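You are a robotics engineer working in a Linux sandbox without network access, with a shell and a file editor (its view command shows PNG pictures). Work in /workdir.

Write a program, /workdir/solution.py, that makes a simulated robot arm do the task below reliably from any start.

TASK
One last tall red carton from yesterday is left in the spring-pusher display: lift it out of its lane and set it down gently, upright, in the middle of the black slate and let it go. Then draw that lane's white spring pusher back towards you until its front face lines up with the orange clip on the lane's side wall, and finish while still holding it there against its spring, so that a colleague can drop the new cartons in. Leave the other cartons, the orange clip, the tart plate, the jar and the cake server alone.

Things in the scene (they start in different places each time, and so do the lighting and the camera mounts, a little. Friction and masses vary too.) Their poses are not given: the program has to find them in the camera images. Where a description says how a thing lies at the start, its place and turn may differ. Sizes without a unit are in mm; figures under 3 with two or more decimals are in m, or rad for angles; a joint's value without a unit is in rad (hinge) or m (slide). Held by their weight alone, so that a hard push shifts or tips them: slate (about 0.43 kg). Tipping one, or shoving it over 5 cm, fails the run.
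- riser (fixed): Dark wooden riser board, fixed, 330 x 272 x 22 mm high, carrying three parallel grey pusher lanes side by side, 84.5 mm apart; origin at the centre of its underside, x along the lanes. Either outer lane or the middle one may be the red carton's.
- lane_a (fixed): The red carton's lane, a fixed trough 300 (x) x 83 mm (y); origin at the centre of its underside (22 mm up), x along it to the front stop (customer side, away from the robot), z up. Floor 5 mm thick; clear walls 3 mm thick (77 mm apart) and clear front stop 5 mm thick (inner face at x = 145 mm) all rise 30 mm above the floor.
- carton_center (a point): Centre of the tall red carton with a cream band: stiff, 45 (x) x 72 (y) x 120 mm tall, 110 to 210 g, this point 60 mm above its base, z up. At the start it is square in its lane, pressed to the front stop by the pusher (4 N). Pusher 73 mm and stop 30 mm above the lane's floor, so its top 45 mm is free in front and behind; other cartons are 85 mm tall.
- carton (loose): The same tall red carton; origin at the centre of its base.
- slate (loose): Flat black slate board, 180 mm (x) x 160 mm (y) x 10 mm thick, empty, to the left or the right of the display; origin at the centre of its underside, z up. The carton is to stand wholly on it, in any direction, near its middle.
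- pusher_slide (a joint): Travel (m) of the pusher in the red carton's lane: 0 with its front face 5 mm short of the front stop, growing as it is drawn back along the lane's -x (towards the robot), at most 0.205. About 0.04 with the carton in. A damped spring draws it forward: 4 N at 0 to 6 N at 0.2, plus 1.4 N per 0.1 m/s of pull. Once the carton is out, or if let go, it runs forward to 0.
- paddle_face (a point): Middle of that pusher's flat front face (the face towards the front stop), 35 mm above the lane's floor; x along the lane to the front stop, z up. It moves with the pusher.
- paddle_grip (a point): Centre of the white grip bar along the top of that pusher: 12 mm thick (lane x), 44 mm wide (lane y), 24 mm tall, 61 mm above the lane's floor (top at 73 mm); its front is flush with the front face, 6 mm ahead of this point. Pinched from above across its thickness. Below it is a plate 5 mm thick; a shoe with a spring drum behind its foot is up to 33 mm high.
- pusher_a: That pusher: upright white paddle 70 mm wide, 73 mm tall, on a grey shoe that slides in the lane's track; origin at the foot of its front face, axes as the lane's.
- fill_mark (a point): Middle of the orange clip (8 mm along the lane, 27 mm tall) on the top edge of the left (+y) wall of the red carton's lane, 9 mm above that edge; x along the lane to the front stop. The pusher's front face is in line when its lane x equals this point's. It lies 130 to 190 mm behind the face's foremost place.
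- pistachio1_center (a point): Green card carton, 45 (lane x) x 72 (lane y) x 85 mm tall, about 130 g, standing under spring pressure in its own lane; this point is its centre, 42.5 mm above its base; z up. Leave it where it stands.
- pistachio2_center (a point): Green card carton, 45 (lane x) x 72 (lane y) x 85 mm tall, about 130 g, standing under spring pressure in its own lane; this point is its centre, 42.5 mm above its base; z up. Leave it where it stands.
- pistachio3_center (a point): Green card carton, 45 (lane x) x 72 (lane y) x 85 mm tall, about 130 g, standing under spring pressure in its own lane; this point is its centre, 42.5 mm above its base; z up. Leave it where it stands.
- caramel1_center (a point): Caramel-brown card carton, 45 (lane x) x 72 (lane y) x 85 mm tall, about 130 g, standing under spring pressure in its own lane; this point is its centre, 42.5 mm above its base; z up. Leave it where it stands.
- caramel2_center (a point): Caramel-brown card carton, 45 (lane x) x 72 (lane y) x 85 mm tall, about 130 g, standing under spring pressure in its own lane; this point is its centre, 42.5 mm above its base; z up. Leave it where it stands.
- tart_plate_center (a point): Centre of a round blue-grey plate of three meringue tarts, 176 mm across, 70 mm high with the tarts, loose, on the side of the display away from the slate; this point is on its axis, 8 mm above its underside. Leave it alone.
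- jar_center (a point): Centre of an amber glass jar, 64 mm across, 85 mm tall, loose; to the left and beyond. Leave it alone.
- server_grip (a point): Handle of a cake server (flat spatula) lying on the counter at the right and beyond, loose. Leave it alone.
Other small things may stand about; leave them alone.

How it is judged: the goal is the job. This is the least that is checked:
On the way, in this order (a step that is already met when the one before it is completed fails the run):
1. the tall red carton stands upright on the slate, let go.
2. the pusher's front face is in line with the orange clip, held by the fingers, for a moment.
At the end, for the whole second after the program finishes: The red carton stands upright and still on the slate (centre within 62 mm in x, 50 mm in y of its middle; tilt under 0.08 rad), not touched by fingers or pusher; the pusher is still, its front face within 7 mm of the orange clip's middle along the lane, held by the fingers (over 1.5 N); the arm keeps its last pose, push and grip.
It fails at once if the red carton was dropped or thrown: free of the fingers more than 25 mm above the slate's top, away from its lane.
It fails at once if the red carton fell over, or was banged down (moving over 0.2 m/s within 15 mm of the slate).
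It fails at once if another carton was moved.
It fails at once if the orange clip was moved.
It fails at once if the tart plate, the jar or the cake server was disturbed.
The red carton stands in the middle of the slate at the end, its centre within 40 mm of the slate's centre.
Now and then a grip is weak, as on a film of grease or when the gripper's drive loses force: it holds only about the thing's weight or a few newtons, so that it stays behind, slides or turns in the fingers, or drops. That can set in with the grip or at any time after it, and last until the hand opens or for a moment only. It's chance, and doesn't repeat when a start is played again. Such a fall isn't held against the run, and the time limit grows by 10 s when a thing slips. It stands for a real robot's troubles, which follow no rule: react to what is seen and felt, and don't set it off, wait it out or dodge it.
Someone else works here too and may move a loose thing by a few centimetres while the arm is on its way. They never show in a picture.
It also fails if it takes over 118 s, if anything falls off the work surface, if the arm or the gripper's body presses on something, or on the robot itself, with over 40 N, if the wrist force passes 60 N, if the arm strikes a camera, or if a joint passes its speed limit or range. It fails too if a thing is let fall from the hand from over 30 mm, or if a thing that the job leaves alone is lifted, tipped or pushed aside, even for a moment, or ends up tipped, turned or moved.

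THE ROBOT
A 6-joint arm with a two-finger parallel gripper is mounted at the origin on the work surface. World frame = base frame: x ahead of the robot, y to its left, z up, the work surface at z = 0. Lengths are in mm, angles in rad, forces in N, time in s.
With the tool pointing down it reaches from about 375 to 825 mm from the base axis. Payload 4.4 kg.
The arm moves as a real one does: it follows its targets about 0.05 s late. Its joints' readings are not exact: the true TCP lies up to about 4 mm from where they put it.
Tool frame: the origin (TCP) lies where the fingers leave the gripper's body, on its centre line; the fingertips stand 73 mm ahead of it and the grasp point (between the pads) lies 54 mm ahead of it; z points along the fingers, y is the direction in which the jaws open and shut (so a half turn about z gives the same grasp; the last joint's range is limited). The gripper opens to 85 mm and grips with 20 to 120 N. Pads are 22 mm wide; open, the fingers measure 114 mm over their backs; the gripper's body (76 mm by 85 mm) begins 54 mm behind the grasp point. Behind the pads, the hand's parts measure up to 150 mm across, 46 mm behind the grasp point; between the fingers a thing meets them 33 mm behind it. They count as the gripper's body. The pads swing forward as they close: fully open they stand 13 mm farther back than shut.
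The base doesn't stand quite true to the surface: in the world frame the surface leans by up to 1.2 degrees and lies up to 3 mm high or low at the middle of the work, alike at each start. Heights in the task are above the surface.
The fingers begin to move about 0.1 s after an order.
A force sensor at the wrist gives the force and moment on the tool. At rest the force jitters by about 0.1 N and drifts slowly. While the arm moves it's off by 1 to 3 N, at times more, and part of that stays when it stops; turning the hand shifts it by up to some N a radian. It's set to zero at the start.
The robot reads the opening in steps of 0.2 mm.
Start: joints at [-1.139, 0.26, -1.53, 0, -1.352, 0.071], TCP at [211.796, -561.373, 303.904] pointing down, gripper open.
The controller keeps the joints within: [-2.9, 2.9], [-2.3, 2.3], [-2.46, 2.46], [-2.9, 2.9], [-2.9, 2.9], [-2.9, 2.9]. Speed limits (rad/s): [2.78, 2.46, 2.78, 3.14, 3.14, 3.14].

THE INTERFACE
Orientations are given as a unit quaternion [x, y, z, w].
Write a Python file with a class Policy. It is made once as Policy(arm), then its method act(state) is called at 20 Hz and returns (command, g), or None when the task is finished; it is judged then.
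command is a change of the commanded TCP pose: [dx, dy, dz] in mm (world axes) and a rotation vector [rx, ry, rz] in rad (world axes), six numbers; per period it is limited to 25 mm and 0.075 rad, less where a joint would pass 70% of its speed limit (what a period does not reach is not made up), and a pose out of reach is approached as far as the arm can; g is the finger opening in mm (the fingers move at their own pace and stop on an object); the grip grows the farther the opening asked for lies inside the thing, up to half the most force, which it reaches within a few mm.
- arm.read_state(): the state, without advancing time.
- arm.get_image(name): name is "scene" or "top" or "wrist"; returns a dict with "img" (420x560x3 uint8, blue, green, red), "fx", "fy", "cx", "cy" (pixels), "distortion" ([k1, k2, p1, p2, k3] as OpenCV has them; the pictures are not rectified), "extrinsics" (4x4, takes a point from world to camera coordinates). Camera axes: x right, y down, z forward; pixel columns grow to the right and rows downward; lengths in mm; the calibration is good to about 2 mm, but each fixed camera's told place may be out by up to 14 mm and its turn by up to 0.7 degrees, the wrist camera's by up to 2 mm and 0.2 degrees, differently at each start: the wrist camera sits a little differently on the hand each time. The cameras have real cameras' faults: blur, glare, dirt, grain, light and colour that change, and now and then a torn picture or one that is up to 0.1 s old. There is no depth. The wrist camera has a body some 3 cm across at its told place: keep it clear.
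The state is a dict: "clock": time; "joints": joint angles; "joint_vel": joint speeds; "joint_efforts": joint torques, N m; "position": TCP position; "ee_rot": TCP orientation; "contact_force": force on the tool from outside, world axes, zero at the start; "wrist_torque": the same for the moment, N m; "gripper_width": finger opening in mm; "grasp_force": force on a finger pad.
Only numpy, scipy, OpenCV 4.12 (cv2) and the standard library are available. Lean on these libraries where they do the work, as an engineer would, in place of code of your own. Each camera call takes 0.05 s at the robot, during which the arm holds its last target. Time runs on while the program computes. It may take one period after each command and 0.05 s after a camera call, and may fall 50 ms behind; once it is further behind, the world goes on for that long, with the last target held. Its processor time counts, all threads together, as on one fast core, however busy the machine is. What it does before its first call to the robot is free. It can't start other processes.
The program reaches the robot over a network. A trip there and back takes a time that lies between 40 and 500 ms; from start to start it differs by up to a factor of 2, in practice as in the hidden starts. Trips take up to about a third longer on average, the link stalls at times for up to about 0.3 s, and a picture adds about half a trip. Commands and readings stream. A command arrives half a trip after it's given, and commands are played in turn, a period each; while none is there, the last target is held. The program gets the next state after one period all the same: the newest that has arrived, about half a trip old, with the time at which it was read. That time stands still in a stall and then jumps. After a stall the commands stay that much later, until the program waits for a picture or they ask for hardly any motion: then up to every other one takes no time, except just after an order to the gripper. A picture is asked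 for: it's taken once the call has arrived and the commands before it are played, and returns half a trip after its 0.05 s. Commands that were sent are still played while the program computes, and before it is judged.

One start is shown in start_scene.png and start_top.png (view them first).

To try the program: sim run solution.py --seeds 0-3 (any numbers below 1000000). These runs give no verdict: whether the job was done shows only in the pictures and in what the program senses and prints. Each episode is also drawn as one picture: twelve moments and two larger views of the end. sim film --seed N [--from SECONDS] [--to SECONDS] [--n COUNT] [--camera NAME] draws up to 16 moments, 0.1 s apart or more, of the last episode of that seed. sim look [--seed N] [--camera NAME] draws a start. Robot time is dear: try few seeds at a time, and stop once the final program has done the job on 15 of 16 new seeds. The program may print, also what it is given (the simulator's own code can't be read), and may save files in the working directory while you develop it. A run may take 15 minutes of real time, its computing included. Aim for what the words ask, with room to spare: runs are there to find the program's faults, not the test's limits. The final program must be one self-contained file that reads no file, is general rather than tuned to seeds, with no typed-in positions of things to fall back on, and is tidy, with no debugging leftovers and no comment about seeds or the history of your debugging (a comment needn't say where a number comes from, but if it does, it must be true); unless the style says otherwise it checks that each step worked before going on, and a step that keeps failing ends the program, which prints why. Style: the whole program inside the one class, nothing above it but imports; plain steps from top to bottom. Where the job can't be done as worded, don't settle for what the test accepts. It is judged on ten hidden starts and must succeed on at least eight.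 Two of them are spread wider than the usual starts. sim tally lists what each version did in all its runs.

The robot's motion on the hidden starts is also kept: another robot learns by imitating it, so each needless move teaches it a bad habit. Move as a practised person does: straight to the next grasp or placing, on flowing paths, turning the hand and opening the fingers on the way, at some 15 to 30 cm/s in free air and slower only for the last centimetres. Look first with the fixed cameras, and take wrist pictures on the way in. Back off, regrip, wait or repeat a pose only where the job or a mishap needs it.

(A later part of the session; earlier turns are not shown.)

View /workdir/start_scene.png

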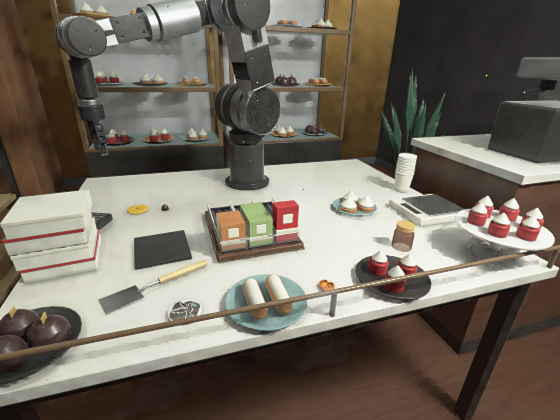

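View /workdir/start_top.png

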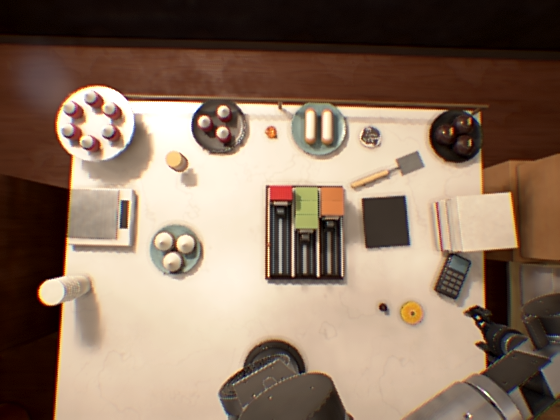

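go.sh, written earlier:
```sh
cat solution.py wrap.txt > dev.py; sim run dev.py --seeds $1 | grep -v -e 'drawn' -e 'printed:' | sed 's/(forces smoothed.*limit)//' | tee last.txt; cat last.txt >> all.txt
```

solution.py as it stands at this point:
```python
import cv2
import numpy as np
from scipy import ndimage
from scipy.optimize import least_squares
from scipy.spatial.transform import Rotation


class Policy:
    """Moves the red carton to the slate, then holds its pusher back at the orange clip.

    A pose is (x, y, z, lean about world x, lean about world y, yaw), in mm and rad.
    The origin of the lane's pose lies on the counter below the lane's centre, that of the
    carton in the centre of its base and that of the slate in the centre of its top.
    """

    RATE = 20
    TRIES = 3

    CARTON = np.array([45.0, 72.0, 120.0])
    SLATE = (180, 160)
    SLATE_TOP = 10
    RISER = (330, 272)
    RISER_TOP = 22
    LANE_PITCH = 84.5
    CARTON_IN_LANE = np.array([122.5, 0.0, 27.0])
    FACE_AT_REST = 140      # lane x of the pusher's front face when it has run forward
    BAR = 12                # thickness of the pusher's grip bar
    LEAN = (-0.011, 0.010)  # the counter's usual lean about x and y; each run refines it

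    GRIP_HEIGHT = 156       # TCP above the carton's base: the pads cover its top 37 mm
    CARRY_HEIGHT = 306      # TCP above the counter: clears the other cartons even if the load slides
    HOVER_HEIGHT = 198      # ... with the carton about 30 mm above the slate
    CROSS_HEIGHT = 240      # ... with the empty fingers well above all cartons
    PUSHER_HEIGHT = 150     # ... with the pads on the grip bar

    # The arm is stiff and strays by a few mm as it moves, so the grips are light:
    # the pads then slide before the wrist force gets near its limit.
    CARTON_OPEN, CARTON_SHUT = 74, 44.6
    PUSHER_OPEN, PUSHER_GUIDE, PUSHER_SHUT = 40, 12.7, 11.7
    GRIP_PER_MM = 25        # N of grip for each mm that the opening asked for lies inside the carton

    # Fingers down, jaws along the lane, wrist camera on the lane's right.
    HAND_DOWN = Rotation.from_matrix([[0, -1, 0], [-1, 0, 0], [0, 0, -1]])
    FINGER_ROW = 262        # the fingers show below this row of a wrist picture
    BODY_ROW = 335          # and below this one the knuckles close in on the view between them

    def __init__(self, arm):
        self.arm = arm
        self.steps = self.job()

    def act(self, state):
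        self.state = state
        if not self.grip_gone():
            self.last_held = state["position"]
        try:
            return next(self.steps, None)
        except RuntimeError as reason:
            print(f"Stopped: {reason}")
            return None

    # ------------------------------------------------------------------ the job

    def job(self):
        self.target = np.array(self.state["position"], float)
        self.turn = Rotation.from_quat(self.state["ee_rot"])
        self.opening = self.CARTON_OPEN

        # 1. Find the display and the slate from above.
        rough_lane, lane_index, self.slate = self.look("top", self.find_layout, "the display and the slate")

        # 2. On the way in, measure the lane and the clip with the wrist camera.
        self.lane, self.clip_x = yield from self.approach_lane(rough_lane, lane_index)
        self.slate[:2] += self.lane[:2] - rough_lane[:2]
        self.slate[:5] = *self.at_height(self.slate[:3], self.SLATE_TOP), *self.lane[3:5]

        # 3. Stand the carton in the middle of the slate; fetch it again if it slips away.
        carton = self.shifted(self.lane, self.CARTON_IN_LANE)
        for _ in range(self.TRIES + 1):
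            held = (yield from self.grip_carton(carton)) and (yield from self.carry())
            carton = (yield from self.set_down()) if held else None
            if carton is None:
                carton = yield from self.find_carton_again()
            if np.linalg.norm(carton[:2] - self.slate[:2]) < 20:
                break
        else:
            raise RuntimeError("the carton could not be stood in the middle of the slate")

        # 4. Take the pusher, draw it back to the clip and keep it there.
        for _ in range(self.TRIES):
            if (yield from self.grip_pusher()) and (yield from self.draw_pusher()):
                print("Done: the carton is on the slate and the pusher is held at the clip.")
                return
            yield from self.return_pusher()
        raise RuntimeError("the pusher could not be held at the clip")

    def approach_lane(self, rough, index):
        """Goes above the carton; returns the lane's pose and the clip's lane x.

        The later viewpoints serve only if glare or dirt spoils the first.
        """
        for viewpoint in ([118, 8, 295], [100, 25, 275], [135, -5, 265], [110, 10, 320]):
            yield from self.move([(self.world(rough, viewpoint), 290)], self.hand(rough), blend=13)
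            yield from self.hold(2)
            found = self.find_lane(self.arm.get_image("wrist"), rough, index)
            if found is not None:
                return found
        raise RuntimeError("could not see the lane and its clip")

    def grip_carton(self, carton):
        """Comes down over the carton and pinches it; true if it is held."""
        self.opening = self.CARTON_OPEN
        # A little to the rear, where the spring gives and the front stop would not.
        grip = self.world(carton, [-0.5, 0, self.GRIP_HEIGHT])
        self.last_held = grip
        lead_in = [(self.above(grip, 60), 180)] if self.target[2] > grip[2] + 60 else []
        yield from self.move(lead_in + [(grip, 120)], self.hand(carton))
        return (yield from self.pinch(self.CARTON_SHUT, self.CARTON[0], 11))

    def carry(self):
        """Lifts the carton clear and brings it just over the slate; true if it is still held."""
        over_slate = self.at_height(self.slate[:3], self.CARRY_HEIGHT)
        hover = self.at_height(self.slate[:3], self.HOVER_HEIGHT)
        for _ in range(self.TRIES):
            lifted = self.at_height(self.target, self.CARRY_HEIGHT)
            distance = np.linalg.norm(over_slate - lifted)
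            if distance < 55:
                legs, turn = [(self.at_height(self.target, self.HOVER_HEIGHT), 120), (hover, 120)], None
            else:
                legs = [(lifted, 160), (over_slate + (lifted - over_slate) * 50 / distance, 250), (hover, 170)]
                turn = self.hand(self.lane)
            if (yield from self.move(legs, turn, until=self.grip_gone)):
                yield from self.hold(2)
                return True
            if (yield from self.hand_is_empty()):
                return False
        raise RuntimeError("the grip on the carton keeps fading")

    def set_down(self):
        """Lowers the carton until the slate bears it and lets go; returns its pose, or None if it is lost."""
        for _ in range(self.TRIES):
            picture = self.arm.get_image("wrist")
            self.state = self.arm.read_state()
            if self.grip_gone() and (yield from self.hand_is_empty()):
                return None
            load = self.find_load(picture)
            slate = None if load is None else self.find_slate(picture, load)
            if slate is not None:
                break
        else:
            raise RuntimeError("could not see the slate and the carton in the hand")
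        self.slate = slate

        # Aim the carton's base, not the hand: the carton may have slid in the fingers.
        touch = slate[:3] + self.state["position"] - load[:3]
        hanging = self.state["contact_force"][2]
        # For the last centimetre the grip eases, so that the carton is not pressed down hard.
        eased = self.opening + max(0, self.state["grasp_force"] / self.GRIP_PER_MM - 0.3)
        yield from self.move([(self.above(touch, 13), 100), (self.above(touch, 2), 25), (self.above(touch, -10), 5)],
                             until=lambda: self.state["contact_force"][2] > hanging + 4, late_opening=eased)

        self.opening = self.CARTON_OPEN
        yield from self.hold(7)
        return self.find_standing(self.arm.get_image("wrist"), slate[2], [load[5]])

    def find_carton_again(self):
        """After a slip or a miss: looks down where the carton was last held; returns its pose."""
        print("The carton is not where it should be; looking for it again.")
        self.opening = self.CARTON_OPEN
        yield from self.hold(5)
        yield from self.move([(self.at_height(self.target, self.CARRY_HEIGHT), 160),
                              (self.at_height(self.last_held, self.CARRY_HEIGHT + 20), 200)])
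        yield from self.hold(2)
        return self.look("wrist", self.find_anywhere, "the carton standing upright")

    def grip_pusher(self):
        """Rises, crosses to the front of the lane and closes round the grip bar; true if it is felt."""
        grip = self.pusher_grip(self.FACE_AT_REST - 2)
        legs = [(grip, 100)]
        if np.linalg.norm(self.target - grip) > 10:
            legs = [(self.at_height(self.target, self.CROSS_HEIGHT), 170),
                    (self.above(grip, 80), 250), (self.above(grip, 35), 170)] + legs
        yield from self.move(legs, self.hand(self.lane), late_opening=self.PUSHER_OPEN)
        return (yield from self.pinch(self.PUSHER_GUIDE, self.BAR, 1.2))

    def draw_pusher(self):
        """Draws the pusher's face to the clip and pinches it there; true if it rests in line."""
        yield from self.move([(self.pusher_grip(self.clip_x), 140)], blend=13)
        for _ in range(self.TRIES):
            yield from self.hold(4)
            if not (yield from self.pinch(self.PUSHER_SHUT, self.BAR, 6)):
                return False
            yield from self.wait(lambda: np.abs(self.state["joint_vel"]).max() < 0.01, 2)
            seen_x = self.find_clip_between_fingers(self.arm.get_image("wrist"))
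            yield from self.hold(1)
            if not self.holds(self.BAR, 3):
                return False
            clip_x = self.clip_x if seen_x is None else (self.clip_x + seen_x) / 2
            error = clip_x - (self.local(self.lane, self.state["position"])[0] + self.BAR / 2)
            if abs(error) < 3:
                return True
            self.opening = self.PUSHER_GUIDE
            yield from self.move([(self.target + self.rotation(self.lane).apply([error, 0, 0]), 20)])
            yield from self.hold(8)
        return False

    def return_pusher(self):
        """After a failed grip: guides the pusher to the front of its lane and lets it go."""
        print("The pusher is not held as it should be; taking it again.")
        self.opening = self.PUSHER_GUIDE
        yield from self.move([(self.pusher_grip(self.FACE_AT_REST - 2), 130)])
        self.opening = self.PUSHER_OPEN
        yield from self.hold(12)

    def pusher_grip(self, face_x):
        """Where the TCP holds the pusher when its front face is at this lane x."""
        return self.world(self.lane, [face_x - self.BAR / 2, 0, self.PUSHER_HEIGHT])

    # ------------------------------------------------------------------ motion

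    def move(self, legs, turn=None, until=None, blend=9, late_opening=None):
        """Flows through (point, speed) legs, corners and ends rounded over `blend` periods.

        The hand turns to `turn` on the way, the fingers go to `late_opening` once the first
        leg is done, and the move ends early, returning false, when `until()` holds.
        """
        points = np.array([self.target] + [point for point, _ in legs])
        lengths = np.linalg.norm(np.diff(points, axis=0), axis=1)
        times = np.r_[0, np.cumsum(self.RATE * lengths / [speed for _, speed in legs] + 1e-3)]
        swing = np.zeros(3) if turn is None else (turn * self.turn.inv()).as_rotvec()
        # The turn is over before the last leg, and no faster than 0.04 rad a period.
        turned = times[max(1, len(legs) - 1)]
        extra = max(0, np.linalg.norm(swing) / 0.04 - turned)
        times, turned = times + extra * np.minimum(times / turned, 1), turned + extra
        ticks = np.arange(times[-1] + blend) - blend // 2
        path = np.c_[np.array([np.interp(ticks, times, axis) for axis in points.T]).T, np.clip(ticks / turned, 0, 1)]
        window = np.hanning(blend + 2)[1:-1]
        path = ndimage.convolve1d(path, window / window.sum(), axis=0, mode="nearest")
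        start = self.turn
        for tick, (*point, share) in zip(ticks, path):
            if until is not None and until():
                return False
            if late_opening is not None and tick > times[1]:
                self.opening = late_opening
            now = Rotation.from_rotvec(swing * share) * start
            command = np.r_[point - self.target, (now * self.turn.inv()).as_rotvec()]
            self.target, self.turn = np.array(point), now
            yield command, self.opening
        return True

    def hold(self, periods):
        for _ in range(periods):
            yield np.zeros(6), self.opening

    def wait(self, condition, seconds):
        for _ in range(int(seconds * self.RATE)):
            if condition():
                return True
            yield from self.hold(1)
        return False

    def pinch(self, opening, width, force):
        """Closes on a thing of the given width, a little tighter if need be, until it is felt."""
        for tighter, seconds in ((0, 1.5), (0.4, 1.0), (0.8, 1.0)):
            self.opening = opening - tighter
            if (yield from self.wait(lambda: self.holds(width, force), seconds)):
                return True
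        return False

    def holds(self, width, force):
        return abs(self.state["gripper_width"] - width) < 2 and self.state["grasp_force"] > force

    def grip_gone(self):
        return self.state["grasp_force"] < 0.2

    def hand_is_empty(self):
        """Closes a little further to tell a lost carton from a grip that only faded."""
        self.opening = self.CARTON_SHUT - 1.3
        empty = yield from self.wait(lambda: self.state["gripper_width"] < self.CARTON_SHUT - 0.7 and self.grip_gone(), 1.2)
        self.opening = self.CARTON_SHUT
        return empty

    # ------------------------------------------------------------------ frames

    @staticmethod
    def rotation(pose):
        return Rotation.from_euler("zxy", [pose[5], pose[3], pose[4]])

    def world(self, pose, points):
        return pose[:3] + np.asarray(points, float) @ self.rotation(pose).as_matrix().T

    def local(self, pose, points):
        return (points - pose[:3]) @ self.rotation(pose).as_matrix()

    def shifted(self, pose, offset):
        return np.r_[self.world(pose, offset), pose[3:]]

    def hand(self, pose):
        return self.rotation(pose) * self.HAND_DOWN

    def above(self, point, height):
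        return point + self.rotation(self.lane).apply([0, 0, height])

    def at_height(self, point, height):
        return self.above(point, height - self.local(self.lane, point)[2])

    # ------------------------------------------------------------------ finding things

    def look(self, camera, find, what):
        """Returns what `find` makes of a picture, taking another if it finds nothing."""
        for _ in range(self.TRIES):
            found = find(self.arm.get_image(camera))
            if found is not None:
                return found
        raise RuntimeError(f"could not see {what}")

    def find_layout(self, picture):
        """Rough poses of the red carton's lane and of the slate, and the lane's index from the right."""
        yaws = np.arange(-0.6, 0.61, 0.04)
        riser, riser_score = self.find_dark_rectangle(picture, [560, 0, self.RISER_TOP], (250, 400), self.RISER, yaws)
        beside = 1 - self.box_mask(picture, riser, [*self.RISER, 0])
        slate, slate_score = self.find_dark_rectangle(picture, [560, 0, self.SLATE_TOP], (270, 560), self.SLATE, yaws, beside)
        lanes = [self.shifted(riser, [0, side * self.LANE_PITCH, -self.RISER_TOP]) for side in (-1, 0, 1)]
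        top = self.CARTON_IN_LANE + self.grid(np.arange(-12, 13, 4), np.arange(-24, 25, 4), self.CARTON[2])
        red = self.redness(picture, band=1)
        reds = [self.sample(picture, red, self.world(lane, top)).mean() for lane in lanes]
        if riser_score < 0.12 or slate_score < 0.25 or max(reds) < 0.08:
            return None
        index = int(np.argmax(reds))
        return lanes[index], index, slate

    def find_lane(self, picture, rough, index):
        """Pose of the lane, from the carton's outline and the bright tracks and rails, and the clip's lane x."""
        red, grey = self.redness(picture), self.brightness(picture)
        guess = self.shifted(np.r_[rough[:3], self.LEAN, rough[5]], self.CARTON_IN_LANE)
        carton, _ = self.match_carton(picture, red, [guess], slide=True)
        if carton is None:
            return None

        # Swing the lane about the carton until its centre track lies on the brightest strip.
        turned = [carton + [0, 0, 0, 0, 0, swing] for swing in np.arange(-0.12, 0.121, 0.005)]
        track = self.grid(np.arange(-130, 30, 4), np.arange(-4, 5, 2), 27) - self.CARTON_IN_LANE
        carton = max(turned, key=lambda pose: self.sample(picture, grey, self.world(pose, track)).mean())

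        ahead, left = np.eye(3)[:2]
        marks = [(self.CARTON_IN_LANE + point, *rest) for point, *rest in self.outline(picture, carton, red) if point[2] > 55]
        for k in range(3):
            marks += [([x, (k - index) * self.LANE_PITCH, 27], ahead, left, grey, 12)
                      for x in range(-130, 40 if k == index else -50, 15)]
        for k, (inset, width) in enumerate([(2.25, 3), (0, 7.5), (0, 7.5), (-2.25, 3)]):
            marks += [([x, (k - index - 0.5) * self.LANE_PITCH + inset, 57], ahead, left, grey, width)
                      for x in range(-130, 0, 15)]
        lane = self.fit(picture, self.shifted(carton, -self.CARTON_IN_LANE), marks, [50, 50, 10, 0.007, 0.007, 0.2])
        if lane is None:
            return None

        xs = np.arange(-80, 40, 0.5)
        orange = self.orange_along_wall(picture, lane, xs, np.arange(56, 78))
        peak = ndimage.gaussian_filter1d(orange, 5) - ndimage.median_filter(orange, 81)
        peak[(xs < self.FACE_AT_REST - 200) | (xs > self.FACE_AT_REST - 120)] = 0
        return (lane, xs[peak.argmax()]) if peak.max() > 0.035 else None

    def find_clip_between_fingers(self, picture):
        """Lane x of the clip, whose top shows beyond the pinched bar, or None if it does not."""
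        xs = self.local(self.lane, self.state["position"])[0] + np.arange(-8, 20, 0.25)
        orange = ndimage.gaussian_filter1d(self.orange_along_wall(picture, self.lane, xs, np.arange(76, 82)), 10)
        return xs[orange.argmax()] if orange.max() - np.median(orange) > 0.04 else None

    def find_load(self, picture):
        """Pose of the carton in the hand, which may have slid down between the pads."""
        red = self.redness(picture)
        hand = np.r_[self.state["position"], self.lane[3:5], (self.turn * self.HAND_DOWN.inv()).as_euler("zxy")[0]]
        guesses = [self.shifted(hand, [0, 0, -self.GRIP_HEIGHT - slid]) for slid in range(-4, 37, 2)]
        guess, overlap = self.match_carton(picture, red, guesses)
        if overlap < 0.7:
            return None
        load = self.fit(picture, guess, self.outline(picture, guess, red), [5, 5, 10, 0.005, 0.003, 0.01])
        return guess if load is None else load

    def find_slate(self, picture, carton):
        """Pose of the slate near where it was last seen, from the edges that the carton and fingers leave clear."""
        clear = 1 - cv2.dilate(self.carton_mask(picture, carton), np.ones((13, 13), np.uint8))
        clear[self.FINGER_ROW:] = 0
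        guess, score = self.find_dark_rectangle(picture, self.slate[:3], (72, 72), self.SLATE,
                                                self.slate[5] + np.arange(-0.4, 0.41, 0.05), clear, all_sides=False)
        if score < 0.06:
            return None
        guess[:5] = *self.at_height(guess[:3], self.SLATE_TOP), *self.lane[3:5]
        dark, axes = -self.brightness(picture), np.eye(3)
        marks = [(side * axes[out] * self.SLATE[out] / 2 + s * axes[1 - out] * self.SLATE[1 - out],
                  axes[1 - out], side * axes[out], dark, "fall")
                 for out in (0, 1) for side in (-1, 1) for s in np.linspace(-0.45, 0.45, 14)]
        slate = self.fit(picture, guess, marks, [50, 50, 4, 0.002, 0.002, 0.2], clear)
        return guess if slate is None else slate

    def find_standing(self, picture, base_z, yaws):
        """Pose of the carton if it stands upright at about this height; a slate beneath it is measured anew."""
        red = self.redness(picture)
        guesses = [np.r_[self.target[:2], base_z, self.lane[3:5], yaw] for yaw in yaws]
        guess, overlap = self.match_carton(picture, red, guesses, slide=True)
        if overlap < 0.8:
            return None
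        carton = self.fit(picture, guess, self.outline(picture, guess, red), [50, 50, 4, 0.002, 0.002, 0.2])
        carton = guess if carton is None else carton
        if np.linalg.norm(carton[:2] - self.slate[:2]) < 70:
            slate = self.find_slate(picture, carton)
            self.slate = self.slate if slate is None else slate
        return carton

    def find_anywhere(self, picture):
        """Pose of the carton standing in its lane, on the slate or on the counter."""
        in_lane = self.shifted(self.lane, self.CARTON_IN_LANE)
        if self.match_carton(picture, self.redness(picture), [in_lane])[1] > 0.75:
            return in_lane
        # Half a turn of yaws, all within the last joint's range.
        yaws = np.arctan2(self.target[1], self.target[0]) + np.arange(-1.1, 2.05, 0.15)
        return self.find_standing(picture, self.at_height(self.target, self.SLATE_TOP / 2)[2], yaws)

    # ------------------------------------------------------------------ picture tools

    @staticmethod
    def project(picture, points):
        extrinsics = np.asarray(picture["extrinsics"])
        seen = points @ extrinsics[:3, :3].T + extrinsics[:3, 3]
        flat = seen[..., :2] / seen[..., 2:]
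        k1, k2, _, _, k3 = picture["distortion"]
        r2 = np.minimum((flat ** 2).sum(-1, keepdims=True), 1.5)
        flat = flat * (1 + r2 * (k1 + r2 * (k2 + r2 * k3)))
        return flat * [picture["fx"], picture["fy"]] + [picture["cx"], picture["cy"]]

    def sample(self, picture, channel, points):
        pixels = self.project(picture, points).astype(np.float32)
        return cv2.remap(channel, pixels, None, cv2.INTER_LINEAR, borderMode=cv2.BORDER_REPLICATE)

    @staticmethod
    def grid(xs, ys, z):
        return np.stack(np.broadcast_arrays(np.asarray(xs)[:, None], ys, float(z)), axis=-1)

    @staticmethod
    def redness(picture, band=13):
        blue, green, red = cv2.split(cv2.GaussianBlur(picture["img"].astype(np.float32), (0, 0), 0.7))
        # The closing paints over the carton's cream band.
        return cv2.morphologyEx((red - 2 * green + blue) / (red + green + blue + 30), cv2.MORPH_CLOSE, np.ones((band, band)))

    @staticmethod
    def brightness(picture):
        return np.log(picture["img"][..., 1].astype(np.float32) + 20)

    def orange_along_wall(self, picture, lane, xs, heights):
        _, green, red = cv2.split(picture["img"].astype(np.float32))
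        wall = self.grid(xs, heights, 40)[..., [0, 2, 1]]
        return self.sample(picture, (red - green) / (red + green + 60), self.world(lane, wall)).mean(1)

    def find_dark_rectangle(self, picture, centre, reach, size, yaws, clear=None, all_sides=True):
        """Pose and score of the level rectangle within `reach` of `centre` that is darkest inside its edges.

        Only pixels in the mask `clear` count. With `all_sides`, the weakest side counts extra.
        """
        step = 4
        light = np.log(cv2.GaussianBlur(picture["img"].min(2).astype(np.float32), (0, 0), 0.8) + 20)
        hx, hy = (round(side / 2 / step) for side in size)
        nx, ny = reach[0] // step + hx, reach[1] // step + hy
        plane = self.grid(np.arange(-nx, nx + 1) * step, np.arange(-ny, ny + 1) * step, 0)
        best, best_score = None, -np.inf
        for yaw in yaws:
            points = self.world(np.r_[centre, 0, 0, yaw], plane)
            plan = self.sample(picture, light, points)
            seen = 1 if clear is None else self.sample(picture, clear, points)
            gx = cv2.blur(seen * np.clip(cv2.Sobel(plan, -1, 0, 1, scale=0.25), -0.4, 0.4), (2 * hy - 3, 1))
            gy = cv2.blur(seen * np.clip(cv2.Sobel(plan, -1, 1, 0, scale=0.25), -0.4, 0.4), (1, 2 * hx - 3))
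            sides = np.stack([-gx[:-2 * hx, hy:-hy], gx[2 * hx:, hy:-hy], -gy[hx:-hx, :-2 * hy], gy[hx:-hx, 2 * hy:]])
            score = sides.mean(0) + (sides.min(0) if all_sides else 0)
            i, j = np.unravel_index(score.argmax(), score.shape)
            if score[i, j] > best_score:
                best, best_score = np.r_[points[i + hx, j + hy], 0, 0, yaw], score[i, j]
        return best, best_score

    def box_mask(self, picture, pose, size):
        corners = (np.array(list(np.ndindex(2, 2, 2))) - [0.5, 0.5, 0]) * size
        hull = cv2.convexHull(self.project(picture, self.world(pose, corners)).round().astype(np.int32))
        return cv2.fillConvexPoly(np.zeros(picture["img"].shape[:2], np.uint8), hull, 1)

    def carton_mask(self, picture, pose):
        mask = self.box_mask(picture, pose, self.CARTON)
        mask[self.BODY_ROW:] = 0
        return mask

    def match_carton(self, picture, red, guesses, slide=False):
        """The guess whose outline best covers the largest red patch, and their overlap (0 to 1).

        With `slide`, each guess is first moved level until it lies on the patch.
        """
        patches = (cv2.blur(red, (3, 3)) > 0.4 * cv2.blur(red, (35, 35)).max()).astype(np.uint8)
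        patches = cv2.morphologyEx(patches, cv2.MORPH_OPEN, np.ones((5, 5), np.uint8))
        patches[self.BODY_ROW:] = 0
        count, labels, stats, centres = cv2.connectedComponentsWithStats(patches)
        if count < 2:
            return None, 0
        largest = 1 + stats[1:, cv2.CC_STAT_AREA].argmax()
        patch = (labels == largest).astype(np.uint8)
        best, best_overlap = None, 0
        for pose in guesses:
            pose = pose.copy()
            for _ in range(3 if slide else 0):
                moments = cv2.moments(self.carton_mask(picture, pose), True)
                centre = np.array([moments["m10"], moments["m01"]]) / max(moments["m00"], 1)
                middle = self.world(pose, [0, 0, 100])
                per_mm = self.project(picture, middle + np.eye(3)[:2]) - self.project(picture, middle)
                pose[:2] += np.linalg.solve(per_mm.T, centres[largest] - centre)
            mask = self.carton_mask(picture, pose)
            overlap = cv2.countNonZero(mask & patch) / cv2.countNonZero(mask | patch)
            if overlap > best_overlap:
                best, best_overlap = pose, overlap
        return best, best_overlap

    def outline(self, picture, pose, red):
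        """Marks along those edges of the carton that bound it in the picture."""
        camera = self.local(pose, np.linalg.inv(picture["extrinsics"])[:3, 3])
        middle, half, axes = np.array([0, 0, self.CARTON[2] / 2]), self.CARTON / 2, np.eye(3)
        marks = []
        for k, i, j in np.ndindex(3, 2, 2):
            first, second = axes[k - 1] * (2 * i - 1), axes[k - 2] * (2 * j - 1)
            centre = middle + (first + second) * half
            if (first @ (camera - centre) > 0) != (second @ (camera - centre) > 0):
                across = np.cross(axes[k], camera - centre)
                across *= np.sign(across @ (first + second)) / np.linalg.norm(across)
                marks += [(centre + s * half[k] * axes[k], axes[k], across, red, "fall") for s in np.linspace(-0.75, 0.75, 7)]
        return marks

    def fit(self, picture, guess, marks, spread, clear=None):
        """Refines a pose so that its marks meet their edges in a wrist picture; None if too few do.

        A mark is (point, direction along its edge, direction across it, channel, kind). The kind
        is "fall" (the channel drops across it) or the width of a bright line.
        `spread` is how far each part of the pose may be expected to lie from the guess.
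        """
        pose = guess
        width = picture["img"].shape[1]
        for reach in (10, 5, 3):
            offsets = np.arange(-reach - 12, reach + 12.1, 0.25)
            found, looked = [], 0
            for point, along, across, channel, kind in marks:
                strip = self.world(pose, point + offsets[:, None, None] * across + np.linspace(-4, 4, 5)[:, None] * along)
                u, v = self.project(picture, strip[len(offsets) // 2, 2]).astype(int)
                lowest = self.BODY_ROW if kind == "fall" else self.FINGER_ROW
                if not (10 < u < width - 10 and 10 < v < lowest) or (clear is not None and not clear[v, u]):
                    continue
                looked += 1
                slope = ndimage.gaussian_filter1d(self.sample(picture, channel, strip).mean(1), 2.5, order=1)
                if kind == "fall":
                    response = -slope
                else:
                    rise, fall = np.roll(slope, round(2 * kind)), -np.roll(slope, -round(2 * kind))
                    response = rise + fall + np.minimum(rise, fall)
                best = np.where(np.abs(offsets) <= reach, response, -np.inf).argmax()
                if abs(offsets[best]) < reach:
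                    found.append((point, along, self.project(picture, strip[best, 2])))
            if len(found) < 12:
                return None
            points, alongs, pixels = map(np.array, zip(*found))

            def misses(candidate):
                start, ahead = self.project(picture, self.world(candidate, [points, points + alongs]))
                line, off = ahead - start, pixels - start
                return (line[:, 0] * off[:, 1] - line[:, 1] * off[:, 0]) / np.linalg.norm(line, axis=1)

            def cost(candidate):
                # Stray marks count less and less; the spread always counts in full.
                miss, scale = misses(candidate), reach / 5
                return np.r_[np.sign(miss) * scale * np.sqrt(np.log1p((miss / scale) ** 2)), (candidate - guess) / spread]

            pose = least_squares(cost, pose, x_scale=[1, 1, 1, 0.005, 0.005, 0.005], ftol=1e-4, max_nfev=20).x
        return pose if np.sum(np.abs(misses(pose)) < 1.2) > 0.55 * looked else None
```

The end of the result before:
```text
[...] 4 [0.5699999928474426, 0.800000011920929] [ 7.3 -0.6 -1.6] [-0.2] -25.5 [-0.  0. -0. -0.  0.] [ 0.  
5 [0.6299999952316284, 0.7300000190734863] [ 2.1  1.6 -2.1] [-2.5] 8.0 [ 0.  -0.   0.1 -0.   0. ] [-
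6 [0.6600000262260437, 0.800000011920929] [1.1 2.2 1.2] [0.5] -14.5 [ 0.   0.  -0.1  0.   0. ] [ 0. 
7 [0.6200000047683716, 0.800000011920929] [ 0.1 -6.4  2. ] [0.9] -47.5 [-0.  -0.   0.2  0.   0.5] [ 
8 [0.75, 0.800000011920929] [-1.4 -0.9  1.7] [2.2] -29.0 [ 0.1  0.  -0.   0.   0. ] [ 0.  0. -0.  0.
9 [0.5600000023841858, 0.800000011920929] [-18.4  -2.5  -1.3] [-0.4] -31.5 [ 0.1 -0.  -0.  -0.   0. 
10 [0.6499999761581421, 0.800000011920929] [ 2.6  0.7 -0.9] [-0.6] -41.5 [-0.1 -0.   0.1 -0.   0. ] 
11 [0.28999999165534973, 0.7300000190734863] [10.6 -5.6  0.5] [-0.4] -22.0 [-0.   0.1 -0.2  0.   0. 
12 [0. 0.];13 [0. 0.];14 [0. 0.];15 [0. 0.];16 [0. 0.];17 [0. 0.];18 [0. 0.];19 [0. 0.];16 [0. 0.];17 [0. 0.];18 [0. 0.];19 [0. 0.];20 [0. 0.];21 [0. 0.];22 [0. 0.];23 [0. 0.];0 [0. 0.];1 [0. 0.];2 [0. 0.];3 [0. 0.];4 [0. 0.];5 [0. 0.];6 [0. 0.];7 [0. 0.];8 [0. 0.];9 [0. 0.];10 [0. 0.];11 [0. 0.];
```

```bash
cd /workdir; python3 - <<'E'
s=open('solution.py').read()
def rep(a,b):
    global s
    assert a in s,a
    s=s.replace(a,b)
rep("""        empty = yield from self.wait(lambda: self.state["gripper_width"] < self.CARTON_SHUT - 0.7 and self.grip_gone(), 1.2)
        self.opening = self.CARTON_SHUT
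        return empty
""","""        return (yield from self.wait(lambda: self.state["gripper_width"] < self.opening + 0.6 and self.grip_gone(), 1.2))
""")
rep("""        # For the last centimetre""","""
        def borne():
            near = self.state["position"][2] < touch[2] + 7
            return self.state["contact_force"][2] > hanging + (4 if near else 12)

        # For the last centimetre""")
rep("""until=lambda: self.state["contact_force"][2] > hanging + 4,""","until=borne,")
open('solution.py','w').write(s)
E
bash go.sh 100-107; python3 an.py; cp last.txt l1.txt
```

```text
seed 100: ran (24.09 s, 0.72 s of it while the program computed)
  peaks : {'wrist_N': 31.71, 'joint_speed': 0.24}
    d/L14420169.pk
    Done: the carton is on the slate and the pusher is held at the clip.
seed 101: ran (23.88 s, 0.72 s of it while the program computed)
  peaks : {'wrist_N': 13.19, 'joint_speed': 0.22}
    d/L14420326.pk
    Done: the carton is on the slate and the pusher is held at the clip.
seed 102: ran (23.97 s, 0.69 s of it while the program computed)
  peaks : {'wrist_N': 22.34, 'joint_speed': 0.24}; upsets: ['slate was moved 26 mm at 7.3 s']
    d/L14420165.pk
    Done: the carton is on the slate and the pusher is held at the clip.
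seed 103: ran (24.39 s, 0.7 s of it while the program computed)
  peaks : {'wrist_N': 24.7, 'joint_speed': 0.25}; upsets: ['slate was moved 18 mm at 2.8 s']
    d/L14420201.pk
    Done: the carton is on the slate and the pusher is held at the clip.
seed 104: ran (25.82 s, 0.65 s of it while the program computed)
  peaks : {'wrist_N': 21.29, 'joint_speed': 0.23}
    d/L14443232.pk
    Done: the carton is on the slate and the pusher is held at the clip.
seed 105: ran (25.21 s, 0.69 s of it while the program computed)
  peaks : {'wrist_N': 19.53, 'joint_speed': 0.27}; upsets: ['slate was moved 29 mm at 11.0 s']
    d/L14443320.pk
    Done: the carton is on the slate and the pusher is held at the clip.
seed 106: ran (25.53 s, 0.7 s of it while the program computed)
  peaks : {'wrist_N': 18.31, 'joint_speed': 0.23}
    d/L14444032.pk
    Done: the carton is on the slate and the pusher is held at the clip.
seed 107: ran (24.41 s, 0.71 s of it while the program computed)
  peaks : {'wrist_N': 27.12, 'joint_speed': 0.25}
    d/L14444403.pk
    Done: the carton is on the slate and the pusher is held at the clip.
8 run
100 lean [-0.6  0.6  2. ] slate-prior [ 4.6 -6.1 -4.2] load [  0.2   0.4 151.4] touch-pred 1.9 placed [0.1 0.7 1.4] clip -15.0 [-18.5] face -14.2
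      {'approach_': (3, 67), 'grip_cart': (2, 43), 'carry': (14, 68), 'set_down': (32, 43), 'grip_push': (21, 82), 'draw_push': (11, 54), '': (10, 1)} grip 19 10
101 lean [-0.6  0.4  8.9] slate-prior [11.5  9.4 -1.5] load [  0.6   0.4 152.7] touch-pred 2.3 placed [2.4 1.9 0.7] clip -20.0 [-19.8] face -19.3
      {'approach_': (3, 65), 'grip_cart': (14, 44), 'carry': (15, 55), 'set_down': (11, 44), 'grip_push': (12, 69), 'draw_push': (11, 55), '': (6, 1)} grip 22 10
102 lean [-0.6  0.6 -0.8] slate-prior [-18.9   3.9  -3.2] load [  0.1  -1.1 153.5] touch-pred 1.2 placed [-0.6  1.   1.9] clip -32.5 [-32.5] face -32.5
      {'approach_': (2, 72), 'grip_cart': (1, 46), 'carry': (6, 55), 'set_down': (23, 44), 'grip_push': (15, 68), 'draw_push': (10, 58), '': (5, 1)} grip 19 11
103 lean [-0.5  0.5 -8.3] slate-prior [ -3.  -23.6  -4.8] load [  1.3  -1.7 154.3] touch-pred 1.7 placed [ 0.4 -1.5  1.5] clip -0.5 [-1.4] face -0.4
      {'approach_': (2, 61), 'grip_cart': (17, 48), 'carry': (20, 63), 'set_down': (25, 49), 'grip_push': (20, 80), 'draw_push': (10, 53), '': (5, 1)} grip 17 10
104 lean [-0.6  0.4  5.2] slate-prior [ -3.9 -11.2  -5.7] load [  0.4  -2.  156.5] touch-pred -0.7 placed [ 0.1 -1.5  2.2] clip -23.0 [-22.7] face -22.0
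      {'approach_': (3, 75), 'grip_cart': (1, 42), 'carry': (12, 84), 'set_down': (21, 49), 'grip_push': (15, 96), 'draw_push': (11, 54), '': (5, 1)} grip 15 9
105 lean [-0.5  0.6 -5.9] slate-prior [28.4 10.7 -0.4] load [  2.   -1.9 152. ] touch-pred 1.6 placed [ 0.7 -1.3  1.4] clip -34.5 [-35.3] face -33.6
      {'approach_': (2, 73), 'grip_cart': (15, 40), 'carry': (8, 84), 'set_down': (21, 53), 'grip_push': (16, 91), 'draw_push': (11, 56), '': (7, 1)} grip 19 12
106 lean [-0.5  0.6 -7.4] slate-prior [ 8.3 -3.6 -1.6] load [  1.2   1.5 155.7] touch-pred -0.8 placed [ 3.3  2.2 -0.1] clip -29.0 [-30.7] face -27.5
      {'approach_': (2, 56), 'grip_cart': (6, 42), 'carry': (18, 81), 'set_down': (12, 56), 'grip_push': (8, 95), 'draw_push': (11, 54), '': (6, 1)} grip 20 9
107 lean [-0.6  0.5 -8.6] slate-prior [ 7.3  7.  -2.2] load [  1.1   0.6 153.1] touch-pred 1.9 placed [1.8 1.5 1.3] clip -43.5 [-44.4] face -41.4
      {'approach_': (3, 64), 'grip_cart': (11, 45), 'carry': (15, 60), 'set_down': (28, 49), 'grip_push': (21, 73), 'draw_push': (11, 59), '': (6, 1)} grip 18 10
```

```bash
cd /workdir; sim run solution.py --seeds 108-115 | sed 's/(forces smoothed.*limit)//' | tee l2.txt; python3 - <<'E'
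import cv2,glob,os,numpy as np
t=[]
for s in range(100,116):
    f=max(glob.glob(f'pics/film_*_{s}.png'),key=os.path.getmtime);im=cv2.imread(f)
    w=cv2.resize(im[675+300:675+420,230:350],(210,210),interpolation=cv2.INTER_CUBIC);top=cv2.resize(im[675+140:675+350,600+130:600+520],(390,210))
    x=np.hstack([w,top]);cv2.putText(x,str(s),(3,15),0,.5,(0,255,255));t.append(x)
t+=[t[0]*0]*2
cv2.imwrite('o.png',np.vstack([np.hstack(t[i:i+3]) for i in range(0,18,3)]))
E
sim tally | tail -4
```

View /workdir/o.png

```text
seed 108: ran (22.62 s, 0.46 s of it while the program computed)
  peaks : {'wrist_N': 17.1, 'joint_speed': 0.24}; upsets: ['slate was moved 27 mm at 2.4 s']
  printed:
    Done: the carton is on the slate and the pusher is held at the clip.
seed 109: ran (24.93 s, 0.51 s of it while the program computed)
  peaks : {'wrist_N': 24.68, 'joint_speed': 0.26}
  printed:
    Done: the carton is on the slate and the pusher is held at the clip.
seed 110: ran (22.3 s, 0.49 s of it while the program computed)
  peaks : {'wrist_N': 32.11, 'joint_speed': 0.22}
  printed:
    Done: the carton is on the slate and the pusher is held at the clip.
seed 111: ran (22.74 s, 0.46 s of it while the program computed)
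  peaks : {'wrist_N': 18.38, 'joint_speed': 0.27}
  printed:
    Done: the carton is on the slate and the pusher is held at the clip.
seed 112: ran (22.27 s, 0.47 s of it while the program computed)
  peaks : {'wrist_N': 24.77, 'joint_speed': 0.24}
  printed:
    Done: the carton is on the slate and the pusher is held at the clip.
seed 113: ran (27.48 s, 0.54 s of it while the program computed)
  peaks : {'wrist_N': 24.06, 'joint_speed': 0.2}
  printed:
    Done: the carton is on the slate and the pusher is held at the clip.
seed 114: ran (22.31 s, 0.56 s of it while the program computed)
  peaks : {'wrist_N': 34.35, 'joint_speed': 0.24}
  printed:
    Done: the carton is on the slate and the pusher is held at the clip.
seed 115: ran (25.25 s, 0.52 s of it while the program computed)
  peaks : {'wrist_N': 26.54, 'joint_speed': 0.25}
  printed:
    Done: the carton is on the slate and the pusher is held at the clip.
seed 108 drawn, picture: /workdir/pics/film_70_108.png
seed 109 drawn, picture: /workdir/pics/film_70_109.png
seed 110 drawn, picture: /workdir/pics/film_70_110.png
seed 111 drawn, picture: /workdir/pics/film_70_111.png
seed 112 drawn, picture: /workdir/pics/film_70_112.png
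seed 113 drawn, picture: /workdir/pics/film_70_113.png
seed 114 drawn, picture: /workdir/pics/film_70_114.png
seed 115 drawn, picture: /workdir/pics/film_70_115.png
8 run
version 10, dev.py: 8 runs, on seeds 16-23; peak wrist force 31 N, highest fall 0 mm, largest shift of a thing to be left alone 0 mm
version 11, devi.py: 2 runs, on seeds 24-25; peak wrist force 26 N, highest fall 0 mm, largest shift of a thing to be left alone 0 mm
version 12, dev.py: 8 runs, on seeds 100-107; peak wrist force 32 N, highest fall 0 mm, largest shift of a thing to be left alone 0 mm
version 13, solution.py as it stands: 8 runs, on seeds 108-115; peak wrist force 34 N, highest fall 0 mm, largest shift of a thing to be left alone 0 mm
```

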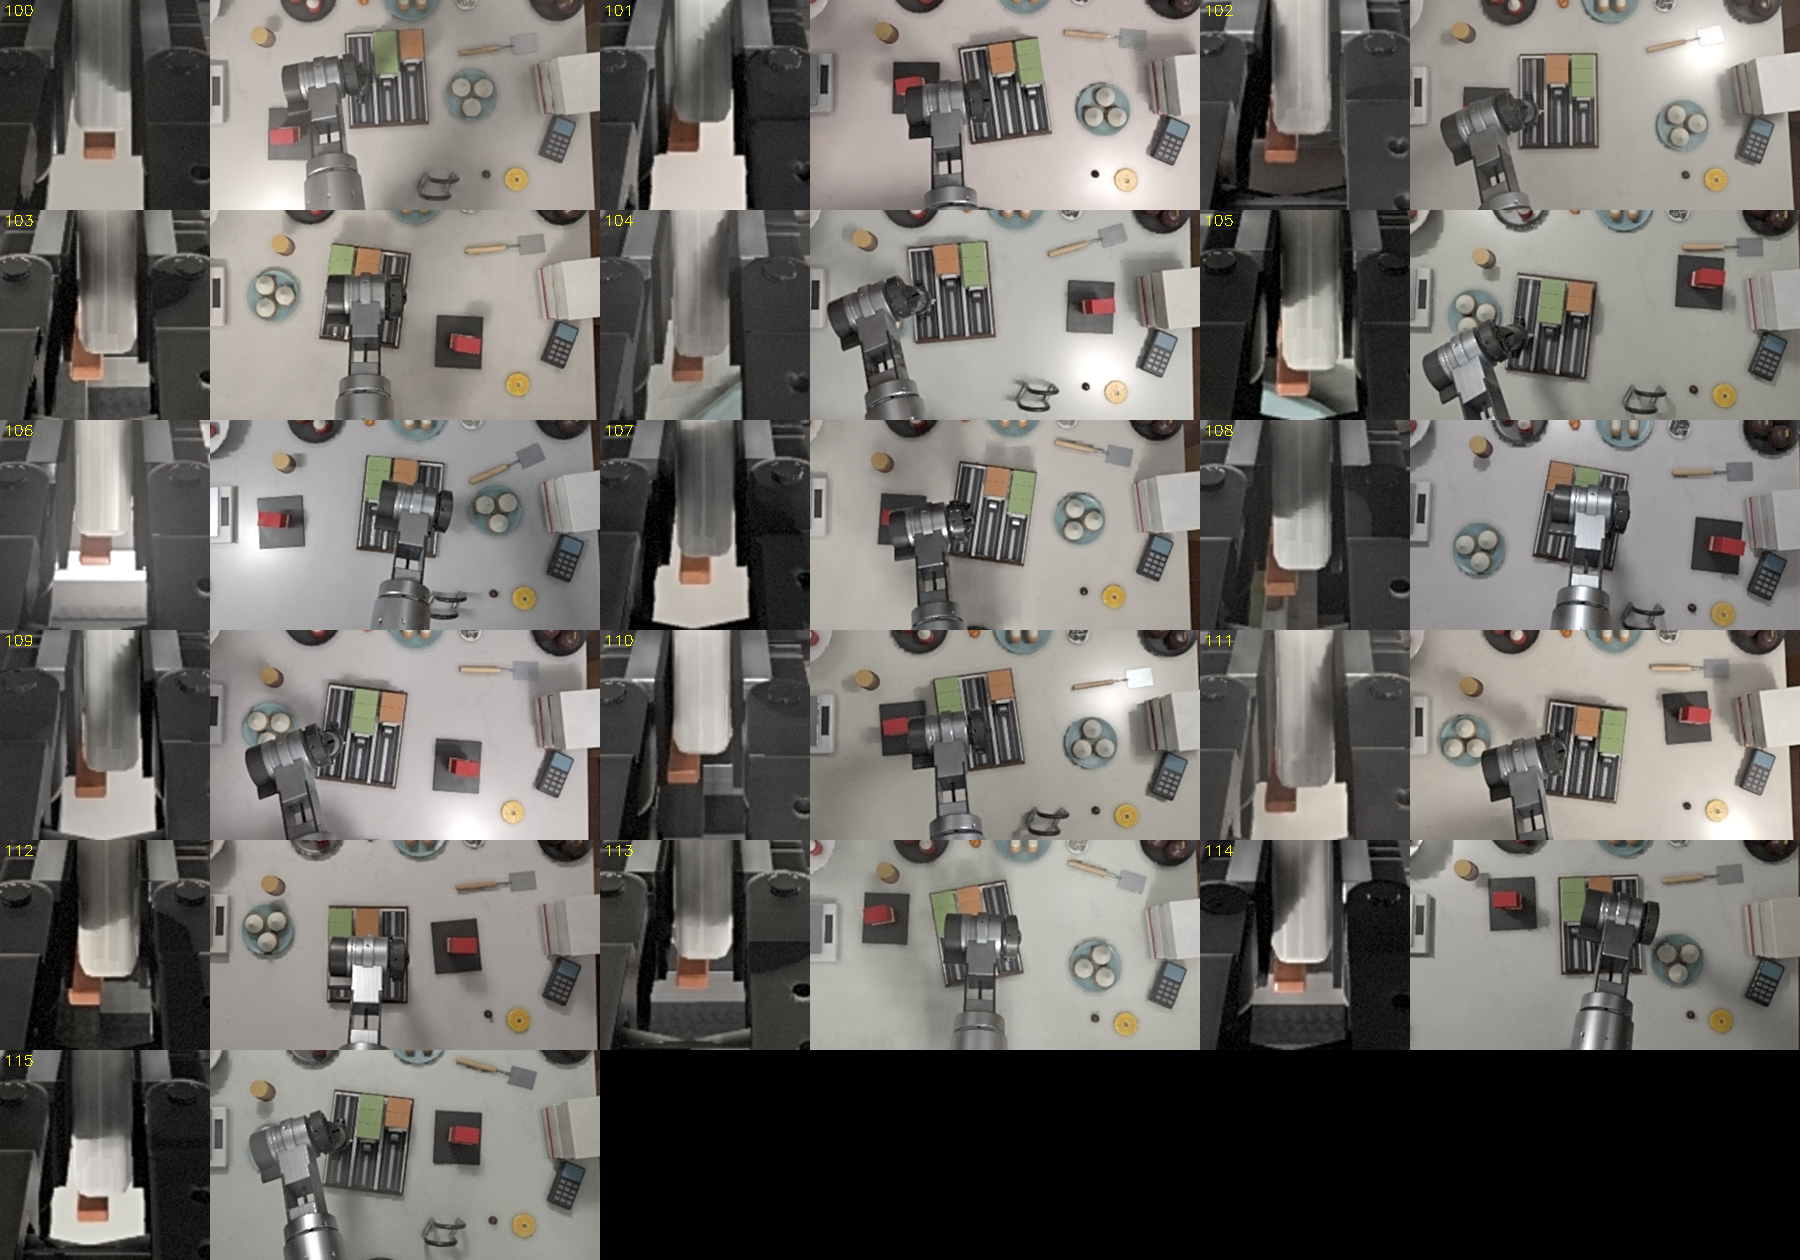

